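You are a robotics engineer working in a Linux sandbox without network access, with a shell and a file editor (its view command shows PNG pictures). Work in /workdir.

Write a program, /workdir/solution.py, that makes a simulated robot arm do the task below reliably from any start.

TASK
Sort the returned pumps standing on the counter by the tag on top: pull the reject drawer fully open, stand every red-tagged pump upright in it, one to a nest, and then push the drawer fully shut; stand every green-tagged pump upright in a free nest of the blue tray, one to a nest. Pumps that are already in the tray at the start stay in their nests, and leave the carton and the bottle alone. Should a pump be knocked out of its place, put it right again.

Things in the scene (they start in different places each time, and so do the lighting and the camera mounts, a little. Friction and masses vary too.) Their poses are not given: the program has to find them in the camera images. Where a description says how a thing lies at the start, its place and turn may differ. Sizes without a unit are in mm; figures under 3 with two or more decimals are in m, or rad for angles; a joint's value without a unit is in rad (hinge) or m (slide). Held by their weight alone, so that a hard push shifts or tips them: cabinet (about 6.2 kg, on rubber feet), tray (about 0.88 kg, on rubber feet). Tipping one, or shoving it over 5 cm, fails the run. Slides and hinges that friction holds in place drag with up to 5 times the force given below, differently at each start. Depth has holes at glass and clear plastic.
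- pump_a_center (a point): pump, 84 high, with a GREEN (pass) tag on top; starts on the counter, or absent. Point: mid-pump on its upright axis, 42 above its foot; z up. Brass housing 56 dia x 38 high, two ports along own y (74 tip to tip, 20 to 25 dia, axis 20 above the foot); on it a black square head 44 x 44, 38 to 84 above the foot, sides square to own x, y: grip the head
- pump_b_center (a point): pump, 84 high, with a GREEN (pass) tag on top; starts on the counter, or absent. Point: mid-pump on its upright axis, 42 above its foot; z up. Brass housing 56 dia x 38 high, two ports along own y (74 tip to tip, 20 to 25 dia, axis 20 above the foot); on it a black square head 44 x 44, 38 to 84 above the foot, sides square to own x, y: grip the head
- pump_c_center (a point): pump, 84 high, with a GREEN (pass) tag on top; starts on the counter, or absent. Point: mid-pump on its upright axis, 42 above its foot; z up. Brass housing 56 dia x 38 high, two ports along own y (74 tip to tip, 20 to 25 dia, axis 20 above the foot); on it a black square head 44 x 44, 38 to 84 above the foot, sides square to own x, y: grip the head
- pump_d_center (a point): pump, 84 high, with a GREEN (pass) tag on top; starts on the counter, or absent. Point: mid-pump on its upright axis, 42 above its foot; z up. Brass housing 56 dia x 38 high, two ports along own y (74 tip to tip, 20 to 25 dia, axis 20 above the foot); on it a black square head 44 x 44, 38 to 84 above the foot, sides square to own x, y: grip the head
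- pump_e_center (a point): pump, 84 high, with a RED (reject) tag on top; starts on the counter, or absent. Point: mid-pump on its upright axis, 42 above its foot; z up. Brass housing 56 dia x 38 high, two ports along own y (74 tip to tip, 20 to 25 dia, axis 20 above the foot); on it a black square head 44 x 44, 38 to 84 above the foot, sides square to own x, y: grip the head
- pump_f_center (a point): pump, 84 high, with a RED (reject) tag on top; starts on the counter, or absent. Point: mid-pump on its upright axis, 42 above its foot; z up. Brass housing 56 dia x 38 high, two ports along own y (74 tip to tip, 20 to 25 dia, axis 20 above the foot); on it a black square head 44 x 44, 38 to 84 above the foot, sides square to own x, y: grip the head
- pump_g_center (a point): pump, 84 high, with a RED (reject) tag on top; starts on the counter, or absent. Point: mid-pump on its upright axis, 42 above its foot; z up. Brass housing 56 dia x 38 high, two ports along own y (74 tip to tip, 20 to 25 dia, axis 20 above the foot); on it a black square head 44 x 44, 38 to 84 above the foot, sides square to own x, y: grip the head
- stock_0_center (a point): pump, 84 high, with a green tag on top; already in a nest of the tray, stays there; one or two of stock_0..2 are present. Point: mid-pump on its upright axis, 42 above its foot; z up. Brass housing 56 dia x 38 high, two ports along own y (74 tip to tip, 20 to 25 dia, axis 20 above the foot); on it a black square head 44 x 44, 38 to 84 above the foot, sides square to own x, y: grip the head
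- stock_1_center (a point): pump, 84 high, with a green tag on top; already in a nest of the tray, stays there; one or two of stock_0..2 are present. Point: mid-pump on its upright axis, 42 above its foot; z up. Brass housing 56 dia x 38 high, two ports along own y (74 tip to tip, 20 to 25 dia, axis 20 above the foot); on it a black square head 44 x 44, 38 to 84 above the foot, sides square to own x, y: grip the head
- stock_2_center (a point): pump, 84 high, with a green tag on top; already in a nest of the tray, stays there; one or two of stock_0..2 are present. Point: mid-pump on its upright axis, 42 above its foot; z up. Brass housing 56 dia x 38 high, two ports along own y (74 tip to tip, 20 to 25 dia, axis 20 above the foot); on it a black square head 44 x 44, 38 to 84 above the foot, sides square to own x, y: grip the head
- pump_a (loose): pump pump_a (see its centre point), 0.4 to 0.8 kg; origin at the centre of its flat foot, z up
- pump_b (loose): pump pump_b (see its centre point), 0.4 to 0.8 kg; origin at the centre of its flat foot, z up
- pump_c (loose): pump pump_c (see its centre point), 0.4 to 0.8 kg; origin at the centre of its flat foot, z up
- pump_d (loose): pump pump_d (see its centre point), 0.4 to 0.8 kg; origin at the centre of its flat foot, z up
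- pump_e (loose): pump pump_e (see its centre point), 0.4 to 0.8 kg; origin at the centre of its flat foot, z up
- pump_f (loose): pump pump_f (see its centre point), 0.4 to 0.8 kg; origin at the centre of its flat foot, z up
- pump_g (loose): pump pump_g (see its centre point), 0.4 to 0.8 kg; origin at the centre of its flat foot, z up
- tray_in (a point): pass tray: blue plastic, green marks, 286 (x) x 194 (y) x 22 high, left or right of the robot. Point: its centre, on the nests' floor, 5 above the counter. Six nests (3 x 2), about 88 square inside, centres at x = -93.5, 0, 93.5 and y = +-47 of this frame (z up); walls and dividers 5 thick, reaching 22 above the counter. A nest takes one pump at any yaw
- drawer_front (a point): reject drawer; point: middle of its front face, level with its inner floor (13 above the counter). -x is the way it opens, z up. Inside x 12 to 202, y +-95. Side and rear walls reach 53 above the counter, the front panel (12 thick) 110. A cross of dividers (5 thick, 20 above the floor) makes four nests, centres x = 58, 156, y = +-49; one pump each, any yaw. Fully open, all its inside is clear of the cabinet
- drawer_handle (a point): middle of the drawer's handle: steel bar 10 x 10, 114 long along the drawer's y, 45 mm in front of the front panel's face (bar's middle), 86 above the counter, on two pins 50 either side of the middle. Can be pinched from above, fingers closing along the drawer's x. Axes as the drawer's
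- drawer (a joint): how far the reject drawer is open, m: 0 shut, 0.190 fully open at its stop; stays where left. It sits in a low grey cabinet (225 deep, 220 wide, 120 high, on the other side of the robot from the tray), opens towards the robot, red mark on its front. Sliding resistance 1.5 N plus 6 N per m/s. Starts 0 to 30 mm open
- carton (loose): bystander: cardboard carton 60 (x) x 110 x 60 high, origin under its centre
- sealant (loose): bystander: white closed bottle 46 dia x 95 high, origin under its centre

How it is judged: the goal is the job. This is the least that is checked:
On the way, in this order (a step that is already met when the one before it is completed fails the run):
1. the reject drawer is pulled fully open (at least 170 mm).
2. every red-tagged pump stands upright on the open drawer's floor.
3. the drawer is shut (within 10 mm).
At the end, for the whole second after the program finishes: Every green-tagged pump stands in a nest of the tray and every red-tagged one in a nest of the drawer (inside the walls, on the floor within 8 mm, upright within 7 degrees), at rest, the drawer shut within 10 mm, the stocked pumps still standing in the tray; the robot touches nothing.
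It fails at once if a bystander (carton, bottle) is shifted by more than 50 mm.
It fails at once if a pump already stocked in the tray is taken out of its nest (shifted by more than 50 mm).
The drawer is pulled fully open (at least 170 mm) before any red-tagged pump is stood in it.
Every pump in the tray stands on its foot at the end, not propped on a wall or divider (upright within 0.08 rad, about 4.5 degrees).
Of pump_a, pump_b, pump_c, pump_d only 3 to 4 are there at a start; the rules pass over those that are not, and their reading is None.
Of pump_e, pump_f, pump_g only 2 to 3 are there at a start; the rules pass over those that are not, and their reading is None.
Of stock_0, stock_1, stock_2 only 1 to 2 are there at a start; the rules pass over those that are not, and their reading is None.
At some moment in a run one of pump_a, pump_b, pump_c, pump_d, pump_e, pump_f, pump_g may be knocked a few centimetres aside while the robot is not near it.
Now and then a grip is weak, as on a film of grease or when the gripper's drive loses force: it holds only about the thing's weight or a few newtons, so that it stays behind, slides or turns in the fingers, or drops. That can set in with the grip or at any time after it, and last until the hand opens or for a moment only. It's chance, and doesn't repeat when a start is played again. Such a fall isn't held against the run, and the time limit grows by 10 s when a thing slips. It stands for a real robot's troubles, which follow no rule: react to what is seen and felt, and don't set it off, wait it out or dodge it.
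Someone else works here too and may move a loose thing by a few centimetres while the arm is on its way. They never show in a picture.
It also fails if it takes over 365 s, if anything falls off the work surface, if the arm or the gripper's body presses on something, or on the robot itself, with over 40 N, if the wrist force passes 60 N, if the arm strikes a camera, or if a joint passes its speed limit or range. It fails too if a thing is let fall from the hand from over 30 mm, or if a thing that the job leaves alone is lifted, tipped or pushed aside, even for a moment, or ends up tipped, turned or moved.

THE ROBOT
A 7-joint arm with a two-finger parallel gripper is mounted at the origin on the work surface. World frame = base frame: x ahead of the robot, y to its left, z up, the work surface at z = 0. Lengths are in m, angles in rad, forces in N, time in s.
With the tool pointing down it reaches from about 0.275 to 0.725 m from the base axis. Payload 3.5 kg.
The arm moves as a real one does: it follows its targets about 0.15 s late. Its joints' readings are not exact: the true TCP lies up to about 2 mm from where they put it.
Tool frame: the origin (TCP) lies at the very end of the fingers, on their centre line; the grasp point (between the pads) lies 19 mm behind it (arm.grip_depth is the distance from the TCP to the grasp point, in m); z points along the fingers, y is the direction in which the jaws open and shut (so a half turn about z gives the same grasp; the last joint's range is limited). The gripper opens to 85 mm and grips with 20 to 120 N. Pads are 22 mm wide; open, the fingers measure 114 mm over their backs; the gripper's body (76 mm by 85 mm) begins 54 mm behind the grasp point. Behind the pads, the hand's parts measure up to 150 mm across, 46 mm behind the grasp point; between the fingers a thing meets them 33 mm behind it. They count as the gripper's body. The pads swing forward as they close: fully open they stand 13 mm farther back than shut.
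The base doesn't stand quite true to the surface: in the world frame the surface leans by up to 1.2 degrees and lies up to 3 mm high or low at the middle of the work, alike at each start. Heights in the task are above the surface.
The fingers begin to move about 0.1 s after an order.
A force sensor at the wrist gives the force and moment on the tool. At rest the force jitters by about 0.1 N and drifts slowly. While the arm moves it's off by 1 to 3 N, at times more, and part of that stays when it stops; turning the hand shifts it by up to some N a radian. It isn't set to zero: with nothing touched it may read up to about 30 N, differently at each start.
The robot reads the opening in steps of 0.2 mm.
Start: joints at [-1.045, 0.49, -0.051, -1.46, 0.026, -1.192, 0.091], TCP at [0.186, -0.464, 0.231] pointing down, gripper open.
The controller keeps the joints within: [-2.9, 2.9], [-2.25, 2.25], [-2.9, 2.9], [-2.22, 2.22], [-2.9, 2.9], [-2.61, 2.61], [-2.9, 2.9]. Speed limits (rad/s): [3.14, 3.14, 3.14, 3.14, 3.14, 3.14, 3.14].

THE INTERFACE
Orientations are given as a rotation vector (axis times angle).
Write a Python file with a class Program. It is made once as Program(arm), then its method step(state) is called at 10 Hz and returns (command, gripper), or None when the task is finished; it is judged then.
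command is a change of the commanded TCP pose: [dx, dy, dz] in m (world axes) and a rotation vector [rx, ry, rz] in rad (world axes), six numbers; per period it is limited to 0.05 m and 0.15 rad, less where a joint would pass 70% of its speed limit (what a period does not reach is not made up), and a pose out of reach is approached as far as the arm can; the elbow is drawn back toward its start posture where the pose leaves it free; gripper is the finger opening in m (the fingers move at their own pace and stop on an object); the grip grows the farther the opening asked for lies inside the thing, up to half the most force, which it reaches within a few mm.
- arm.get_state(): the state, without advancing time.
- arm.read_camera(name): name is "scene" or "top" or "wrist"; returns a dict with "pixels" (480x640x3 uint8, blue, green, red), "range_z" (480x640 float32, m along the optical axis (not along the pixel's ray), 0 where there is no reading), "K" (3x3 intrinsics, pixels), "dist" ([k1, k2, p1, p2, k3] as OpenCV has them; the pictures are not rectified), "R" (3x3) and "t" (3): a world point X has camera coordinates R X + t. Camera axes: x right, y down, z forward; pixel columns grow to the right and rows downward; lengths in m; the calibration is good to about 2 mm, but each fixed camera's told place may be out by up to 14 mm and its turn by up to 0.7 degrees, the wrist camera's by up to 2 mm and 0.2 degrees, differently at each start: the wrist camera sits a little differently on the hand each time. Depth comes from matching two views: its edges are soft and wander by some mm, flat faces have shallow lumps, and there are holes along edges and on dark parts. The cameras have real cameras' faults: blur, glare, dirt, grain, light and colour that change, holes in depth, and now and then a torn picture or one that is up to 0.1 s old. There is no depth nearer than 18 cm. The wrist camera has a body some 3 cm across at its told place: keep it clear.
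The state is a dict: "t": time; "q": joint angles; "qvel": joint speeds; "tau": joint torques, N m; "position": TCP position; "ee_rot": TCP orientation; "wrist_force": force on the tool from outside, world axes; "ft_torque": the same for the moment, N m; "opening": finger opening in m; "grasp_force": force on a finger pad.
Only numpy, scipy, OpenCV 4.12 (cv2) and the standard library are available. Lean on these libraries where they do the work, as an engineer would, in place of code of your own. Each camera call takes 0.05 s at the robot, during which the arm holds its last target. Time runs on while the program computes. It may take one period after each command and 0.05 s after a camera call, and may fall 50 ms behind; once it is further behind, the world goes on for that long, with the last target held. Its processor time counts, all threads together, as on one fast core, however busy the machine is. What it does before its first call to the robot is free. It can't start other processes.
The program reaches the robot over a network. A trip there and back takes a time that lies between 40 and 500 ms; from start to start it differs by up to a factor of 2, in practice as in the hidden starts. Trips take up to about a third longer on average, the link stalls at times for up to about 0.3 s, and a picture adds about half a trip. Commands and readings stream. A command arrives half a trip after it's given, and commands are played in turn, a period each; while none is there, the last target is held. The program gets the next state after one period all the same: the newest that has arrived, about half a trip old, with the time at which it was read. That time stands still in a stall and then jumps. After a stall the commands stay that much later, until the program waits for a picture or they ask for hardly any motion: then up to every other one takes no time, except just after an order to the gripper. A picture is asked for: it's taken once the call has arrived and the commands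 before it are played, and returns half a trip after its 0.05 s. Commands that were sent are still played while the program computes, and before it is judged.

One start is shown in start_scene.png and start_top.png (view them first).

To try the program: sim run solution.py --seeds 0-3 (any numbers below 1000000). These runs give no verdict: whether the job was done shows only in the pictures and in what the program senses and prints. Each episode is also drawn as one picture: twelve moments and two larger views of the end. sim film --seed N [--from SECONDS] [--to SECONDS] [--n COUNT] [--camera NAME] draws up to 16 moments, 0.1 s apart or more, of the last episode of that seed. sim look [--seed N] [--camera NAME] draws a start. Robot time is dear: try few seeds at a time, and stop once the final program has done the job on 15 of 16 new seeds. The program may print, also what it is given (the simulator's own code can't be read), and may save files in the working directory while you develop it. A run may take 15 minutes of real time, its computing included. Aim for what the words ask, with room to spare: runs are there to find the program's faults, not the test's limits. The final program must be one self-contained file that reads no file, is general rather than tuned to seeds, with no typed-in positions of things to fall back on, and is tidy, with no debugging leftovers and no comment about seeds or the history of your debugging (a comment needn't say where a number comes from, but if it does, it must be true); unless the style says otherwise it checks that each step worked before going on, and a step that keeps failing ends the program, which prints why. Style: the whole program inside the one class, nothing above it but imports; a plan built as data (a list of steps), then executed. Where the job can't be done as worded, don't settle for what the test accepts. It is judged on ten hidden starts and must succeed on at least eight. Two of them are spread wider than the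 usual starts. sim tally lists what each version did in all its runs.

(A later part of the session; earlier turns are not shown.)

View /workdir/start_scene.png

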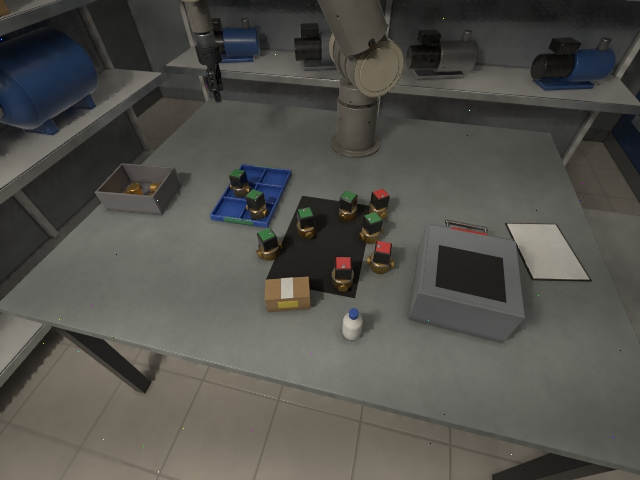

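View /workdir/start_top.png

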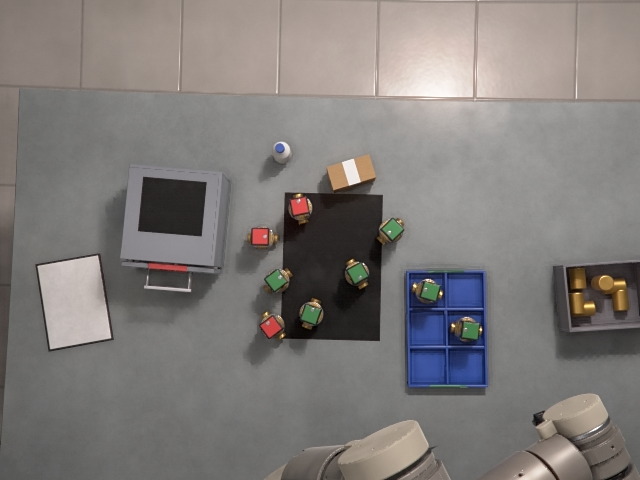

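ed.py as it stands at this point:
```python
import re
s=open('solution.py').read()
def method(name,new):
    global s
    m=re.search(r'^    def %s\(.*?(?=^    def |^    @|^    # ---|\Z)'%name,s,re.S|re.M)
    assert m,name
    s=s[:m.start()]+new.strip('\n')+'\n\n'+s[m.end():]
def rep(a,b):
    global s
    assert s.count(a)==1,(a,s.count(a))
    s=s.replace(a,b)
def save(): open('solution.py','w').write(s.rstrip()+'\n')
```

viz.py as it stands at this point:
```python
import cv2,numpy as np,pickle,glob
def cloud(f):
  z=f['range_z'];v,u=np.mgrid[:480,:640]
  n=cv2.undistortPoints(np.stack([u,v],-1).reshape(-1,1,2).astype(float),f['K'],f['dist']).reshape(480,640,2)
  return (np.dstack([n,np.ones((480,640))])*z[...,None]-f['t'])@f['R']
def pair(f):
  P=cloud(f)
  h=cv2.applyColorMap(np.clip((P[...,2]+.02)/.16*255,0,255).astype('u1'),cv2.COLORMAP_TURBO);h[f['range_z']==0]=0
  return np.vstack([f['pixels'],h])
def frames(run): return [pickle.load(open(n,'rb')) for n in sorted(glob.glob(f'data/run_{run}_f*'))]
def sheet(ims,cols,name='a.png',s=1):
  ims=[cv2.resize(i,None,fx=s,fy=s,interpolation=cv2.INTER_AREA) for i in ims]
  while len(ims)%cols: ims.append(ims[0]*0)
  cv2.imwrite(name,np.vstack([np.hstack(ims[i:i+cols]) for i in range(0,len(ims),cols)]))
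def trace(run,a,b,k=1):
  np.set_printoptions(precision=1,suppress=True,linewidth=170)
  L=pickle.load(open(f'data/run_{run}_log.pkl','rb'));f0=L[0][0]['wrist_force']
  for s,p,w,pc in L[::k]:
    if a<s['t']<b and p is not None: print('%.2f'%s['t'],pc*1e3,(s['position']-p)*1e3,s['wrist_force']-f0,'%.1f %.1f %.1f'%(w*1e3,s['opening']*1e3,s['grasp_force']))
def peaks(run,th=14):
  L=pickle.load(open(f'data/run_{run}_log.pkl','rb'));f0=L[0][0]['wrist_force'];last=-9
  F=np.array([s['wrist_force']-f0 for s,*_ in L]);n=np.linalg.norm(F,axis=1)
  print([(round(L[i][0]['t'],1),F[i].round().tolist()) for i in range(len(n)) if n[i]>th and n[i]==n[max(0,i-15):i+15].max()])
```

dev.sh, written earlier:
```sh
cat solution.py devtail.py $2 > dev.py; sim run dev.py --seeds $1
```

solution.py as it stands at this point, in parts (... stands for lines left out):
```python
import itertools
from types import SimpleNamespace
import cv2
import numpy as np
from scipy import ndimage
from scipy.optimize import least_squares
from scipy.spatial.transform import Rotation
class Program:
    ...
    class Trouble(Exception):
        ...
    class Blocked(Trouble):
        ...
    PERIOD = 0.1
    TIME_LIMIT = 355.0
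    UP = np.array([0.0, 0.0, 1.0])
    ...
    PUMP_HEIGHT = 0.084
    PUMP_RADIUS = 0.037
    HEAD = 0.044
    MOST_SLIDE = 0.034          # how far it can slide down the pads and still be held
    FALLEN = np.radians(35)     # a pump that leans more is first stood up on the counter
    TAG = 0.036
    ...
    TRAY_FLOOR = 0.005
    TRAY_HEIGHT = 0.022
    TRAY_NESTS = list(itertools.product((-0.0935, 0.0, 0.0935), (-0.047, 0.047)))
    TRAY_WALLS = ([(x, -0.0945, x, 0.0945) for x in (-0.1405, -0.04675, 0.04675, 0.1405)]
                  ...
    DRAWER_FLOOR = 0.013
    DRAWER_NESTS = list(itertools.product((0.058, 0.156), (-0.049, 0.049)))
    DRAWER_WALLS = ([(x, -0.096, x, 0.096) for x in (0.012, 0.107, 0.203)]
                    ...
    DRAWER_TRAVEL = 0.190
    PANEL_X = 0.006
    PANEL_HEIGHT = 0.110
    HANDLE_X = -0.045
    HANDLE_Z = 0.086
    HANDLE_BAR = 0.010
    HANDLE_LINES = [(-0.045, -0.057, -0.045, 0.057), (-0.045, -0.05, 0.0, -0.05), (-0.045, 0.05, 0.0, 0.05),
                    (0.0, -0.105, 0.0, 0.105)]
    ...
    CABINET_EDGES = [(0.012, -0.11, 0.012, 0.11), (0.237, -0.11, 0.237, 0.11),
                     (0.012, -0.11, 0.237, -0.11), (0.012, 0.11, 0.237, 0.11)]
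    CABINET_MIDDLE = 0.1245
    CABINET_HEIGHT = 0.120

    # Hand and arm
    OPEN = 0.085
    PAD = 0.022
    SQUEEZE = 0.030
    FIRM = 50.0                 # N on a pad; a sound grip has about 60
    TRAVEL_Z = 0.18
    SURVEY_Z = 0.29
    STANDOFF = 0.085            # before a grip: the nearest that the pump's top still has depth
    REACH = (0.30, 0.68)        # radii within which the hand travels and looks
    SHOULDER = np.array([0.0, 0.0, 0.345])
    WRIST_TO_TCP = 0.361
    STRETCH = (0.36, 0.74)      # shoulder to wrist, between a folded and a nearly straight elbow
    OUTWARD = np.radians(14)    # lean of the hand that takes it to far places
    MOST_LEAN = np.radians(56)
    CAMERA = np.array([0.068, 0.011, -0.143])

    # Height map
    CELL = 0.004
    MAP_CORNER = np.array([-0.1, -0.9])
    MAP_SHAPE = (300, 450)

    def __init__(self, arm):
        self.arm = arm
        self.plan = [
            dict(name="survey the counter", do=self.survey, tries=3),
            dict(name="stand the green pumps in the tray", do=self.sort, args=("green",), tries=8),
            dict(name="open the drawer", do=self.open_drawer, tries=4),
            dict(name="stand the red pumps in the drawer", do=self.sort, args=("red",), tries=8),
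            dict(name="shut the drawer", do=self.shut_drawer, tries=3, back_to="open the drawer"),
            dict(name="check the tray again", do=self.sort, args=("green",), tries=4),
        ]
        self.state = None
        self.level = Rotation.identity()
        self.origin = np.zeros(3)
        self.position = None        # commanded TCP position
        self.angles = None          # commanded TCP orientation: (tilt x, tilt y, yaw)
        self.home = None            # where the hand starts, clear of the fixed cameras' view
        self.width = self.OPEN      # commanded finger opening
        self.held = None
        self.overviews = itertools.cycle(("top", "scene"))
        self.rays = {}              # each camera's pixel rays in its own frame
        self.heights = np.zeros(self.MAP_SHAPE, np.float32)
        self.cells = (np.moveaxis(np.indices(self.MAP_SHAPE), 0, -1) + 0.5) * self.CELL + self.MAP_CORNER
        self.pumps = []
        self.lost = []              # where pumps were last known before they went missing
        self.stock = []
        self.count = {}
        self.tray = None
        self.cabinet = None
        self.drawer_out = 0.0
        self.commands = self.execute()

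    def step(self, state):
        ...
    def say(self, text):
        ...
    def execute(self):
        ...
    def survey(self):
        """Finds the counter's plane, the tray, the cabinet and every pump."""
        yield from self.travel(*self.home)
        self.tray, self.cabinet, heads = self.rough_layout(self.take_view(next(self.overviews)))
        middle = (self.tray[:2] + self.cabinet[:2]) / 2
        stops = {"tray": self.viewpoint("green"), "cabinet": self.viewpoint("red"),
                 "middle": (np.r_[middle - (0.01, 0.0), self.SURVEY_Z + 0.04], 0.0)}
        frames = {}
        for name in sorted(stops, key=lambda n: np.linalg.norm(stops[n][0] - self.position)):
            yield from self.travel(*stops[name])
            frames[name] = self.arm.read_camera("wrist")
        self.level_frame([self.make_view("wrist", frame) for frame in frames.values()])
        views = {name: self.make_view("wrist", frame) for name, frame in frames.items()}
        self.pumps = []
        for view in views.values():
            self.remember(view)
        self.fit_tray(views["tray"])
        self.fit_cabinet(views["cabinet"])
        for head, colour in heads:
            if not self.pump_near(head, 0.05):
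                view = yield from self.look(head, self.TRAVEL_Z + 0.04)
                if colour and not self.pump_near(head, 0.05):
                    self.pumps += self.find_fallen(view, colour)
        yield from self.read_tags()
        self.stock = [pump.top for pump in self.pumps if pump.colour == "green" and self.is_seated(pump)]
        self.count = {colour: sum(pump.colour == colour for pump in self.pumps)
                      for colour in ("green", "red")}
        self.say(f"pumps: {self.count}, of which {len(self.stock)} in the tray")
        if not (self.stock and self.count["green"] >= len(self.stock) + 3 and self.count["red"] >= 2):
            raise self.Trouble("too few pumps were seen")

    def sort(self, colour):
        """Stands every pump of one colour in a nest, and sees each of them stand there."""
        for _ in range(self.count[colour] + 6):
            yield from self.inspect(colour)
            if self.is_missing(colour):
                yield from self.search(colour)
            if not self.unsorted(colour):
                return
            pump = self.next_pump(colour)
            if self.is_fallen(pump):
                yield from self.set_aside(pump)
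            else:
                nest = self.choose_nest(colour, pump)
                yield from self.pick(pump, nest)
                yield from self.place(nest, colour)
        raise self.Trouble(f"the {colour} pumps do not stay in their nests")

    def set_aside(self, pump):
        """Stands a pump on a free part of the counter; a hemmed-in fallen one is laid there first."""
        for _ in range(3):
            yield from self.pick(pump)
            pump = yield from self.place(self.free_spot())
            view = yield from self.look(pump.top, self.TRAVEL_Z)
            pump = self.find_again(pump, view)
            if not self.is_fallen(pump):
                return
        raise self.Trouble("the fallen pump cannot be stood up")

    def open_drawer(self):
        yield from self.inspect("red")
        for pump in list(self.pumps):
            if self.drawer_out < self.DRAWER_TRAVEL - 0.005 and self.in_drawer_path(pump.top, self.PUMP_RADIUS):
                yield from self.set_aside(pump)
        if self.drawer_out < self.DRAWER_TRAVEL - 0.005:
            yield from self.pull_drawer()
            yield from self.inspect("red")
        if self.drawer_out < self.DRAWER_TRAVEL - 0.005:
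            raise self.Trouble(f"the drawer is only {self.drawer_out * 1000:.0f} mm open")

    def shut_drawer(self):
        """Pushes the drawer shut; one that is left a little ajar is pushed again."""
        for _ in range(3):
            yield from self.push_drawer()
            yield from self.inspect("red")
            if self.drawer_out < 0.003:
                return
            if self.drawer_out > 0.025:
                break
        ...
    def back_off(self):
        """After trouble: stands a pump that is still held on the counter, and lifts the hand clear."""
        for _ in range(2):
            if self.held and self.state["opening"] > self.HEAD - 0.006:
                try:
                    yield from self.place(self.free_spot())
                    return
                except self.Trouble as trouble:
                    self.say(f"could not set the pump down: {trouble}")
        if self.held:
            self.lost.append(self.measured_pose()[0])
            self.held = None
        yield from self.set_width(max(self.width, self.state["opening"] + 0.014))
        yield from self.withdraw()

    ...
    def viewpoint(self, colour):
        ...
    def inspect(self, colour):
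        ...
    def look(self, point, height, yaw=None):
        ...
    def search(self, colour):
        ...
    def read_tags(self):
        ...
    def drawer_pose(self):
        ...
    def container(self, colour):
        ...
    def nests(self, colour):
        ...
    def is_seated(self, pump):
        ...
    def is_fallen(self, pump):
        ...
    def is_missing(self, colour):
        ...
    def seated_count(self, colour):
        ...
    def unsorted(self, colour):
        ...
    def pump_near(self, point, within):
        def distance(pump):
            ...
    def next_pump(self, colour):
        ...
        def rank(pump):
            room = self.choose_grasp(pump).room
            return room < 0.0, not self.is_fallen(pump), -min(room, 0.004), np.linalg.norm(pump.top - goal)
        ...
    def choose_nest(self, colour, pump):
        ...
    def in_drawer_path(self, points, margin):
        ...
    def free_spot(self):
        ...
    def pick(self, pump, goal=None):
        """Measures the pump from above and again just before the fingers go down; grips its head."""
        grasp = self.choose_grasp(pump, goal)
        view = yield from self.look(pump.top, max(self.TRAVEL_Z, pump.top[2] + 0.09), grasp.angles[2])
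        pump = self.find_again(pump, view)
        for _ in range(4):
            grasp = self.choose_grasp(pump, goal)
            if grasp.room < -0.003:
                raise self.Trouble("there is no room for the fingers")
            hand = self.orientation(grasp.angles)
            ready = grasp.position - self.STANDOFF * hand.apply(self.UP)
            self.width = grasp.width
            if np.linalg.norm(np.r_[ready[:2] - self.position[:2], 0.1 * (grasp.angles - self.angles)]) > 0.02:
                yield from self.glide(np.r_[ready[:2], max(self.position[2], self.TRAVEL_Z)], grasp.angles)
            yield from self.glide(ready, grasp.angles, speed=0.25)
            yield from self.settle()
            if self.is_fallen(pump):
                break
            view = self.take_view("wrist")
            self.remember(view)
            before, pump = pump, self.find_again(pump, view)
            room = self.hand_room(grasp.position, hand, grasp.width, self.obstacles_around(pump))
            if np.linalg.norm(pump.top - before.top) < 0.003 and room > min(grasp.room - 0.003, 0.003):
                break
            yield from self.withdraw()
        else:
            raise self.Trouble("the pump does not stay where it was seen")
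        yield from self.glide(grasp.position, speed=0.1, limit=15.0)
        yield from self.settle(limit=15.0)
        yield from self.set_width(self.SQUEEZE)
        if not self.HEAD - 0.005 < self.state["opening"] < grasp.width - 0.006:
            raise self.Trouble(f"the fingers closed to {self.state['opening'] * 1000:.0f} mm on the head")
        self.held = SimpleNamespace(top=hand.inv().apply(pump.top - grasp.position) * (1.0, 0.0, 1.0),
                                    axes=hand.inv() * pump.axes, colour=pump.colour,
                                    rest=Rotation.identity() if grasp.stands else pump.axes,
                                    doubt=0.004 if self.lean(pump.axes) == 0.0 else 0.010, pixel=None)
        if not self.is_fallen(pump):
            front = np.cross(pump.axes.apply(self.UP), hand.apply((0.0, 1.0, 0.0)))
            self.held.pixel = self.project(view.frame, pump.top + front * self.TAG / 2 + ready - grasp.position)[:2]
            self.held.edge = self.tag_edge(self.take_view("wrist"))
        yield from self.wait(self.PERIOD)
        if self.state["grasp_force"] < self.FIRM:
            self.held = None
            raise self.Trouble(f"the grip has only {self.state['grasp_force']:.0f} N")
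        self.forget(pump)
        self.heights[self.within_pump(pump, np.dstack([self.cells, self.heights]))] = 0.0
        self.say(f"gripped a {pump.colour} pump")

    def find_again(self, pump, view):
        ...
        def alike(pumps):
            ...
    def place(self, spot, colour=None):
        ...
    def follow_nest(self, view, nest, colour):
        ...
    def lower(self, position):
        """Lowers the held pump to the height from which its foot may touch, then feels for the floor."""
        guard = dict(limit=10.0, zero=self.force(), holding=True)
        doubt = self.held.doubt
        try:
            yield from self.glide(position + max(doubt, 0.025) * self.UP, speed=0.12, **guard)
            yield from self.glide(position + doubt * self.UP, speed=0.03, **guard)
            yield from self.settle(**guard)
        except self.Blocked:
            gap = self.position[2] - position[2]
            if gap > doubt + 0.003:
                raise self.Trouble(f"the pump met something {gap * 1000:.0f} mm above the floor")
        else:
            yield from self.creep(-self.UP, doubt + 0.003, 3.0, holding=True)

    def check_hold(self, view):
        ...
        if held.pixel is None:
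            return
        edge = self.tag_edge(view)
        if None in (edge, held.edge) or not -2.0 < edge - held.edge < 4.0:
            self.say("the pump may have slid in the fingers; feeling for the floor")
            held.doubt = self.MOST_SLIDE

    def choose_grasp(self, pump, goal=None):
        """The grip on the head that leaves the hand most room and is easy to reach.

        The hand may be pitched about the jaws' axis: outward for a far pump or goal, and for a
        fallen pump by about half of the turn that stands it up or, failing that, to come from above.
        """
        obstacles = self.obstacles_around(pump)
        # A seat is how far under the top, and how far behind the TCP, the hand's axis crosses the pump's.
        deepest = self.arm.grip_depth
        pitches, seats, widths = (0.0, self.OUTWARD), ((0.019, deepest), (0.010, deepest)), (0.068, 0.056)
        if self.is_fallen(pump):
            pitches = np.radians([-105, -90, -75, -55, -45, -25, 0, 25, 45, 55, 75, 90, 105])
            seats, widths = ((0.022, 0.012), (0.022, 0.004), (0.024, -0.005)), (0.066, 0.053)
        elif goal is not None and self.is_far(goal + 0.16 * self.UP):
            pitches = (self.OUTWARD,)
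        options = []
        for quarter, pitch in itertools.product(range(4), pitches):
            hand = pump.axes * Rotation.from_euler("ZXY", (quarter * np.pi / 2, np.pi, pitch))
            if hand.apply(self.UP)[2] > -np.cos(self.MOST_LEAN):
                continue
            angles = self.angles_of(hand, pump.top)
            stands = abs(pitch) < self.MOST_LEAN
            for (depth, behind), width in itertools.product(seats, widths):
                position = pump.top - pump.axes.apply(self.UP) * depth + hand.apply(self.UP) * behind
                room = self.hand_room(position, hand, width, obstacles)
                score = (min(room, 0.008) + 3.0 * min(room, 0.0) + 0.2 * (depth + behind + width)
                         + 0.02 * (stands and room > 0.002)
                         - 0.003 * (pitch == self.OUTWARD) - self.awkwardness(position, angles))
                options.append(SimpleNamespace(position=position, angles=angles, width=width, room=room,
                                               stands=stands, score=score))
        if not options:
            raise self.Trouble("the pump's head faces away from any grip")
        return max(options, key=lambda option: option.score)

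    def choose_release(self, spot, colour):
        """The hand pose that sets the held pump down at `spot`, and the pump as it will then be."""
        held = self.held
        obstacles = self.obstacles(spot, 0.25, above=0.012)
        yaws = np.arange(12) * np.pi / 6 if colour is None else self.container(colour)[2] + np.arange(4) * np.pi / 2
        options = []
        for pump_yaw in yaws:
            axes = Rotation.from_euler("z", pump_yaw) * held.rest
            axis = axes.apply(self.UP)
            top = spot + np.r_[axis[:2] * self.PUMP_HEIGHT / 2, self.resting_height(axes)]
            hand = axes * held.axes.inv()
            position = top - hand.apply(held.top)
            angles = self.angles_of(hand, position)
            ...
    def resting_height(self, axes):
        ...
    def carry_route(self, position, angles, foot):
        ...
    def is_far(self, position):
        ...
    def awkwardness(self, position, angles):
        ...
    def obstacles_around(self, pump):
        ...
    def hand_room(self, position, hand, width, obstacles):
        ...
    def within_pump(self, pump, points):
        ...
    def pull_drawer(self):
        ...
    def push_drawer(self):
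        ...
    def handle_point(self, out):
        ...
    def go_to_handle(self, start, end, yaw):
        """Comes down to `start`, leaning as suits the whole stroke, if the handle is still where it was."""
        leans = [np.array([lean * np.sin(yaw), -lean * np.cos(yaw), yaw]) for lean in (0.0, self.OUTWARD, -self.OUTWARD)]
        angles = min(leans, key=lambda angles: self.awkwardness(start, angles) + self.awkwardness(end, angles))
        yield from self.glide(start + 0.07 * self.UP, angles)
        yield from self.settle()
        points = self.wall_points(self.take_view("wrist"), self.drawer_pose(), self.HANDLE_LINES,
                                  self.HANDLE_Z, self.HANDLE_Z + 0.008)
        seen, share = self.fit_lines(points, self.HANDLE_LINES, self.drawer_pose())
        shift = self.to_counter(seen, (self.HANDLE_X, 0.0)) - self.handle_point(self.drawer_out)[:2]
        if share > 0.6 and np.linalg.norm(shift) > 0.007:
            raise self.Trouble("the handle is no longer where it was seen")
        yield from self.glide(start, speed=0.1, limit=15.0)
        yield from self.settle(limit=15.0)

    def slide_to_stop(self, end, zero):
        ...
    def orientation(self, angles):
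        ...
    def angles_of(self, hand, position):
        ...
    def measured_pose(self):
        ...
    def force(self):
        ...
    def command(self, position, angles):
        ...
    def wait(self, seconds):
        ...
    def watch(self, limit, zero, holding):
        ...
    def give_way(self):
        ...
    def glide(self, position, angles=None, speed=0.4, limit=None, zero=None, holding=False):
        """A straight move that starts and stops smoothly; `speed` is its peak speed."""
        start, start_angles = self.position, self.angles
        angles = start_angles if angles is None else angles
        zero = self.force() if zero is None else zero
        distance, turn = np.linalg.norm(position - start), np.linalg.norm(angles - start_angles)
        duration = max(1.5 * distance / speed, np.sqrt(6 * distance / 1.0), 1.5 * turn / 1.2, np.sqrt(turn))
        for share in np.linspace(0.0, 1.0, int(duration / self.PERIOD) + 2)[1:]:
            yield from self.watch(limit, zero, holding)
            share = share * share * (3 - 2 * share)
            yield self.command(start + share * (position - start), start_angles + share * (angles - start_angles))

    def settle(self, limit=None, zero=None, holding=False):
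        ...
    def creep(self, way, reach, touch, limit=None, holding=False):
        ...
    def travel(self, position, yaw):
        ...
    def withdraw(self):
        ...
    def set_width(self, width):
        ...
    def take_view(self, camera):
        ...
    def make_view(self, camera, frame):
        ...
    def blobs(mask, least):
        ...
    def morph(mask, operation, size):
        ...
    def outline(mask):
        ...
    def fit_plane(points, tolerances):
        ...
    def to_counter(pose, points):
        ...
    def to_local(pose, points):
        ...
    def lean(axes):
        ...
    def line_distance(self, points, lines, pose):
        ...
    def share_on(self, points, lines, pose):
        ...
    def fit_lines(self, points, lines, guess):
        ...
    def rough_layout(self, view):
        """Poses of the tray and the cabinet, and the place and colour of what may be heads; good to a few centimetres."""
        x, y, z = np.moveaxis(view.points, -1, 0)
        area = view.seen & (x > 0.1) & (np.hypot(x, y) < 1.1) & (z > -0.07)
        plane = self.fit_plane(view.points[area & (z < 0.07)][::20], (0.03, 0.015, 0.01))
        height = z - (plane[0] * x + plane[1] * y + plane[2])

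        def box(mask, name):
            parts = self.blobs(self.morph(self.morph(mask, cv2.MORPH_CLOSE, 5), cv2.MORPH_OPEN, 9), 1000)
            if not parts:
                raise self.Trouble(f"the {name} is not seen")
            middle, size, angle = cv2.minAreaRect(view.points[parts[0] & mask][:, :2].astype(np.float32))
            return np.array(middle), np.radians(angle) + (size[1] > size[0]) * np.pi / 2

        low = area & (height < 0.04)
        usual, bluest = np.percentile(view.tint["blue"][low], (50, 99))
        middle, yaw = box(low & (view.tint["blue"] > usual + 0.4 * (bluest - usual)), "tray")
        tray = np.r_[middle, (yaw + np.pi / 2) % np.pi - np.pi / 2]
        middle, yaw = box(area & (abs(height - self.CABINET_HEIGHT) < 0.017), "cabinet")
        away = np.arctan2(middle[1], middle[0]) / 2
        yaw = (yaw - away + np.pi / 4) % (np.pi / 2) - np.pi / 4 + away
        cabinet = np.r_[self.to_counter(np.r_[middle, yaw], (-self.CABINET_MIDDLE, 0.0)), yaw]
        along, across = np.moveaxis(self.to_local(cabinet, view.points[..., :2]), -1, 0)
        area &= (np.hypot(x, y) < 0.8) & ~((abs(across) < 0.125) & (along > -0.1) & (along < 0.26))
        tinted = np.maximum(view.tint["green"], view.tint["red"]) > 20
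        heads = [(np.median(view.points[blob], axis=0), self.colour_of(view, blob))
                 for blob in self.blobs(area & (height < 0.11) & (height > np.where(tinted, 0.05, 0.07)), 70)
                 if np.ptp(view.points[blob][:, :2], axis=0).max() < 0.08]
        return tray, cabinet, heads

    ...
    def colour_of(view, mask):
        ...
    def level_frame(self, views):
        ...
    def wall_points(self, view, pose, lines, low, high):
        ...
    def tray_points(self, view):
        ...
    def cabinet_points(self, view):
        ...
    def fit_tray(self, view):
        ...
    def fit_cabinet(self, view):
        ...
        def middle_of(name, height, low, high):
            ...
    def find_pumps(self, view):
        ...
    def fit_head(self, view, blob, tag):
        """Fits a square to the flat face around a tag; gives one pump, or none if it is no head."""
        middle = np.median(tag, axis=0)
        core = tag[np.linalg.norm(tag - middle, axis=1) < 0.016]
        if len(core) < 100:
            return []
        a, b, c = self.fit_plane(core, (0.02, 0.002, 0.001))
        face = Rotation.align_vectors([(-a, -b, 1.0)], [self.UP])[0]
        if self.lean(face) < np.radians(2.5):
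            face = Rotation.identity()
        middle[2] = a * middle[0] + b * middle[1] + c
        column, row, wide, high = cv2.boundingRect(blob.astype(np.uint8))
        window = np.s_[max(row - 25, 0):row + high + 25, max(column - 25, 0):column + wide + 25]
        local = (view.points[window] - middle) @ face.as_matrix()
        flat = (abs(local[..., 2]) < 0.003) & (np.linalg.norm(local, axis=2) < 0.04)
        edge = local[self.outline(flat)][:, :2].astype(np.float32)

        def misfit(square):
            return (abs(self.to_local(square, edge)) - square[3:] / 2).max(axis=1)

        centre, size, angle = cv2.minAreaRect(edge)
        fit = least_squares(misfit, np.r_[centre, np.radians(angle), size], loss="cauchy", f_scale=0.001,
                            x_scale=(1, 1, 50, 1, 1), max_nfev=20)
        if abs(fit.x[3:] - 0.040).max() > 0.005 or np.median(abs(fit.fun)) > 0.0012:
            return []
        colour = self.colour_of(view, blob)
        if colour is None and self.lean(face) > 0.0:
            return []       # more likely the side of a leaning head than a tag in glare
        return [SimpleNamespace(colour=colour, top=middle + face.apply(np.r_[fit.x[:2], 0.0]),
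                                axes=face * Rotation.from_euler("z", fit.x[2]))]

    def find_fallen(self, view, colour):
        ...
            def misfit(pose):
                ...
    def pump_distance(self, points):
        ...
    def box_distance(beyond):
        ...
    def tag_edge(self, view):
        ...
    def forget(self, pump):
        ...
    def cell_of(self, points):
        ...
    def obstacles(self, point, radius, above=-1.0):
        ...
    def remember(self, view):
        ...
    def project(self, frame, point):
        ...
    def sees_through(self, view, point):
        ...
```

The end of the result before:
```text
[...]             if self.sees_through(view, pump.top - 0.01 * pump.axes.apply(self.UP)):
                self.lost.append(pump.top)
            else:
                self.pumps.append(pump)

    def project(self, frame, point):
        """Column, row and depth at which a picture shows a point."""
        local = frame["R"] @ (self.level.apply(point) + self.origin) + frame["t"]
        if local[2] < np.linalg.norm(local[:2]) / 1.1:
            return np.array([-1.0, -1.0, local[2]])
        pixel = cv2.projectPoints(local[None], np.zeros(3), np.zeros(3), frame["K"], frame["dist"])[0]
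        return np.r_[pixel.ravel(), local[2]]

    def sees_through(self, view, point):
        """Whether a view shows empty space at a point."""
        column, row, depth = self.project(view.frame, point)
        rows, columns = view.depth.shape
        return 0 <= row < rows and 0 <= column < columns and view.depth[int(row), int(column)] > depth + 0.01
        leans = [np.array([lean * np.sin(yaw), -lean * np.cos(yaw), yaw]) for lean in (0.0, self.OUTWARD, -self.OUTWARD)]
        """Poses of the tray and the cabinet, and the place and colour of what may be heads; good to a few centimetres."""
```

```bash
cd /workdir; python3 - <<'E'
from ed import *
method('choose_grasp','''
    def choose_grasp(self, pump, goal=None):
        """The best grip on two sides of the head or, if none has room, across its corners."""
        obstacles = self.obstacles_around(pump)
        options = list(self.grasps(pump, goal, 0.0, obstacles))
        if not any(option.room > -0.001 and option.score > -0.05 for option in options):
            for skew in np.radians([-30, -15, 15, 30, 45]):
                options += self.grasps(pump, None, skew, obstacles)
        if not options:
            raise self.Trouble("the pump's head faces away from any grip")
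        return max(options, key=lambda option: option.score)

    def grasps(self, pump, goal, skew, obstacles):
        """Grips with the jaws `skew` off square to the head, scored for room, hold and ease of reach.

        The hand may be pitched about the jaws' axis: outward for a far pump or goal, and for a
        fallen pump by about half of the turn that stands it up or, failing that, to come from above.
        """
        # A seat is how far under the top, and how far behind the TCP, the hand's axis crosses the pump's.
        deepest = self.arm.grip_depth
        pitches, seats, gaps = (0.0, self.OUTWARD), ((0.019, deepest), (0.010, deepest)), (0.024, 0.012)
        if self.is_fallen(pump):
            pitches = np.radians([-105, -90, -75, -55, -45, -25, 0, 25, 45, 55, 75, 90, 105])
            seats, gaps = ((0.022, 0.012), (0.022, 0.004), (0.024, -0.005), (0.012, 0.004)), (0.022, 0.009)
        elif goal is not None and self.is_far(goal + 0.16 * self.UP):
            pitches = (self.OUTWARD,)
        for quarter, pitch in itertools.product(range(4), pitches):
            hand = pump.axes * Rotation.from_euler("ZXY", (quarter * np.pi / 2 + skew, np.pi, pitch))
            if hand.apply(self.UP)[2] > -np.cos(self.MOST_LEAN):
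                continue
            angles = self.angles_of(hand, pump.top)
            stands = abs(pitch) < self.MOST_LEAN
            for (depth, behind), gap in itertools.product(seats, gaps):
                position = pump.top - pump.axes.apply(self.UP) * depth + hand.apply(self.UP) * behind
                width = min(self.HEAD * (np.cos(skew) + abs(np.sin(skew))) + gap, self.OPEN)
                room = self.hand_room(position, hand, width, obstacles)
                score = (min(room, 0.008) + 3.0 * min(room, 0.0) + 0.2 * (depth + behind + gap)
                         + 0.02 * (stands and room > 0.002) - 0.003 * (pitch == self.OUTWARD)
                         - 0.008 * abs(skew) - self.awkwardness(position, angles))
                yield SimpleNamespace(position=position, angles=angles, width=width, room=room,
                                      stands=stands, square=skew == 0.0, score=score)
''')
rep('''                yield from self.place(nest, colour)
''','''                if self.held.square:
                    yield from self.place(nest, colour)
                else:
                    yield from self.place(self.free_spot())
''')
rep('''colour=pump.colour,
                                    rest=''','''colour=pump.colour, square=grasp.square,
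                                    rest=''')
rep('''        if not self.is_fallen(pump):
            front =''','''        if grasp.square and not self.is_fallen(pump):
            front =''')
rep('''        edge = local[self.outline(flat)]''','''        if flat.sum() < 100:
            return []
        edge = local[self.outline(flat)]''')
method('open_drawer','''
    def open_drawer(self):
        """Clears the drawer's way of pumps and pulls it out to its stop."""
        nearly = self.DRAWER_TRAVEL - 0.005
        yield from self.inspect("red")
        if self.drawer_out > nearly:
            return
        yield from self.read_tags()
        for pump in [pump for pump in self.pumps if self.in_drawer_path(pump.top, self.PUMP_RADIUS)]:
            yield from self.set_aside(pump)
        yield from self.pull_drawer()
        yield from self.inspect("red")
        if self.drawer_out < nearly:
            raise self.Trouble(f"the drawer is only {self.drawer_out * 1000:.0f} mm open")
''')
rep('''        leans = [np.array([lean * np.sin(yaw), -lean * np.cos(yaw), yaw]) for lean in (0.0, self.OUTWARD, -self.OUTWARD)]
''','''        leans = [np.array([lean * np.sin(yaw), -lean * np.cos(yaw), yaw])
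                 for lean in (0.0, self.OUTWARD, -self.OUTWARD)]
''')
rep('''"""Poses of the tray and the cabinet, and the place and colour of what may be heads; good to a few centimetres."""''','''"""To a few centimetres: the tray's and cabinet's poses, and (place, colour) of what may be heads."""''')
rep("np.sqrt(6 * distance / 1.0), 1.5 * turn / 1.2, np.sqrt(turn))","np.sqrt(6 * distance / self.ACCELERATION),\n                       1.5 * turn / self.TURN_RATE, np.sqrt(turn))")
rep('''    TRAVEL_Z =''','''    ACCELERATION = 1.0
    TURN_RATE = 1.2
    TRAVEL_Z =''')
rep('''    CAMERA = np.array([0.068, 0.011, -0.143])
''','''    CAMERA = np.array([0.068, 0.011, -0.143])       # the wrist camera in the tool frame
''')
rep('''        self.held = None
        self.overviews''','''        self.held = None            # the pump in the hand; its top and axes are in the tool frame
        self.overviews''')
rep('''        self.pumps = []
        self.lost''','''        self.pumps = []             # each has a colour, the middle of its top, and its axes
        self.lost''')
rep('''        self.stock = []
        self.count = {}''','''        self.stock = []             # tops of the pumps that were in the tray at the start
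        self.count = {}''')
rep("to the height from which its foot may touch, then","to where its foot may touch (`doubt` above the floor), then")
save()
E
cat > off9.py <<'E'
from viz import *
import solution,time,sys
from types import SimpleNamespace as NS
np.set_printoptions(precision=1,suppress=True,linewidth=170)
p=solution.Program(NS(grip_depth=.0187));F=frames(501078)
for d in F[4:]:
    if d['held']: continue
    p.level,p.origin=F[-1]['level'],F[-1]['origin'];p.tray=d['tray'];p.cabinet=d['cabinet'];p.drawer_out=d['out']
    v=p.make_view('wrist',d['f']);p.remember(v)
    if d['t']>225:
      for q in [q for q in v.pumps if p.is_fallen(q)]+p.find_fallen(v,'red'):
        t=time.time();g=p.choose_grasp(q);print(d['t'],q.top*1e3,q.axes.apply([0,0,10]),'room %.1f'%(g.room*1e3),g.square,g.stands,round(g.width,3),np.degrees(g.angles),round(time.time()-t,2))
E
python3 off9.py
cat > inj3.py <<'E'
_B2=Program
class Program(_B2):
    _did=False;_force=False
    def grasps(s,pump,goal,skew,ob):
        if s._force: skew=np.radians(45)
        yield from super().grasps(pump,goal,skew,ob)
    def open_drawer(s):
        if not s._did:
            s._did=True; s._force=True
            yield from s.pick(s.next_pump('red')); s._force=False
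            sp=np.r_[s.to_counter(s.cabinet,(.06,-np.sign(s.cabinet[1])*.149)),0]
            yield from s.place(sp); print('inject against cabinet')
        yield from super().open_drawer()
E
sh dev.sh 22 inj3.py > out.txt; grep -v -e ' edge ' out.txt
```

```text
235.1583 [803.   -5.5  37.2] [2.  9.8 0.6] room 2.9 False False 0.069 [ -6.9 -47.5  77.2] 0.48
264.8083 [799.9 -60.6  38.6] [-1.1 -9.9  0.3] room 7.4 False False 0.071 [ -6.  -42.3  84.7] 0.44
270.8083 [799.4 -74.   38.6] [-1.2 -9.9  0.1] room 3.6 False False 0.082 [ -4.2 -30.8  83.5] 0.49
276.9333 [801.5 -72.8  39.2] [ 0.5 -9.9  0.9] room 7.9 False False 0.071 [ -2.1 -40.6 -85.1] 0.49
283.4 [803.6  -8.6  39.2] [-0.1 10.   0.1] room 3.9 False False 0.082 [  0.5 -31.5 -89.6] 0.45
295.95 [803.2  -5.8  36.8] [1.9 9.8 0.6] room 3.4 False False 0.069 [ -6.5 -46.2  77.6] 0.47
304.575 [803.   -6.7  36.4] [1.9 9.8 0.5] room 0.2 False False 0.082 [ -6.4 -44.1  77.9] 0.47
307.4 [798.4 -66.2  38.4] [-1.4 -9.9  0.1] room 2.0 False False 0.082 [ -4.6 -28.9  81.9] 0.47
seed 22: ran (162.85 s, 0.63 s of it while the program computed)
  peaks (forces smoothed over 0.04 s; joint_speed as a share of its limit): {'wrist_N': 16.61, 'joint_speed': 0.58}
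  printed:
    data/run_183054
    [  9.7 s] tray [478.9 387.4   2.5] (-0.7 -1.3 1.0|0.0) (1.8 0.6 0.6|0.0)
    [  9.7 s] cab [ 543.6 -236.7    1.2] out 20.3
    [ 12.1 s] pumps: {'green': 5, 'red': 2}, of which 2 in the tray
    [ 12.1 s] done: survey the counter
    [ 14.4 s] tray [478.8 387.9   2.3] 
    [ 21.5 s] gripped a green pump
    [ 32.6 s] tray [478.9 387.5   2.5] (0.5 0.4 0.9|0.0)
    [ 39.3 s] gripped a green pump
    [ 50.3 s] tray [478.8 387.8   2.4] (-0.2 0.6 1.2|0.0) (0.5 -0.1 0.9|0.0)
    [ 57.5 s] gripped a green pump
    [ 69.0 s] tray [478.6 387.6   2.5] (-0.3 0.7 1.2|0.0) (0.7 0.3 0.9|0.0) (2.1 1.5 1.0|0.0)
    [ 69.0 s] done: stand the green pumps in the tray
    [ 76.0 s] gripped a red pump
    inject against cabinet
    [ 87.7 s] cab [ 543.3 -236.9    1.3] out 20.1
    [103.7 s] cab [ 542.4 -236.8    1.4] out 187.9
    [103.7 s] done: open the drawer
    [104.4 s] cab [ 542.4 -236.5    1.4] out 188.1
    [110.9 s] gripped a red pump
    [121.5 s] cab [ 542.6 -236.9    1.4] out 188.2
    [131.0 s] gripped a red pump
    [144.6 s] cab [ 542.4 -236.8    1.4] out 187.4
    [144.6 s] done: stand the red pumps in the drawer
    [144.6 s] red (0.6 -1.3 0.5|0.0) (1.3 0.4 0.3|0.0)
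    [158.0 s] cab [ 542.1 -236.9    1.2] out -1.3
    [158.0 s] done: shut the drawer
    [161.2 s] tray [478.7 387.9   2.5] (-0.2 0.6 1.2|0.0) (0.5 0.2 0.9|0.0) (2.3 1.1 0.8|0.0)
    [161.2 s] done: check the tray again
    [161.2 s] all pumps are sorted and the drawer is shut
seed 22 drawn, picture: /workdir/pics/film_33_22.png
1 run
```

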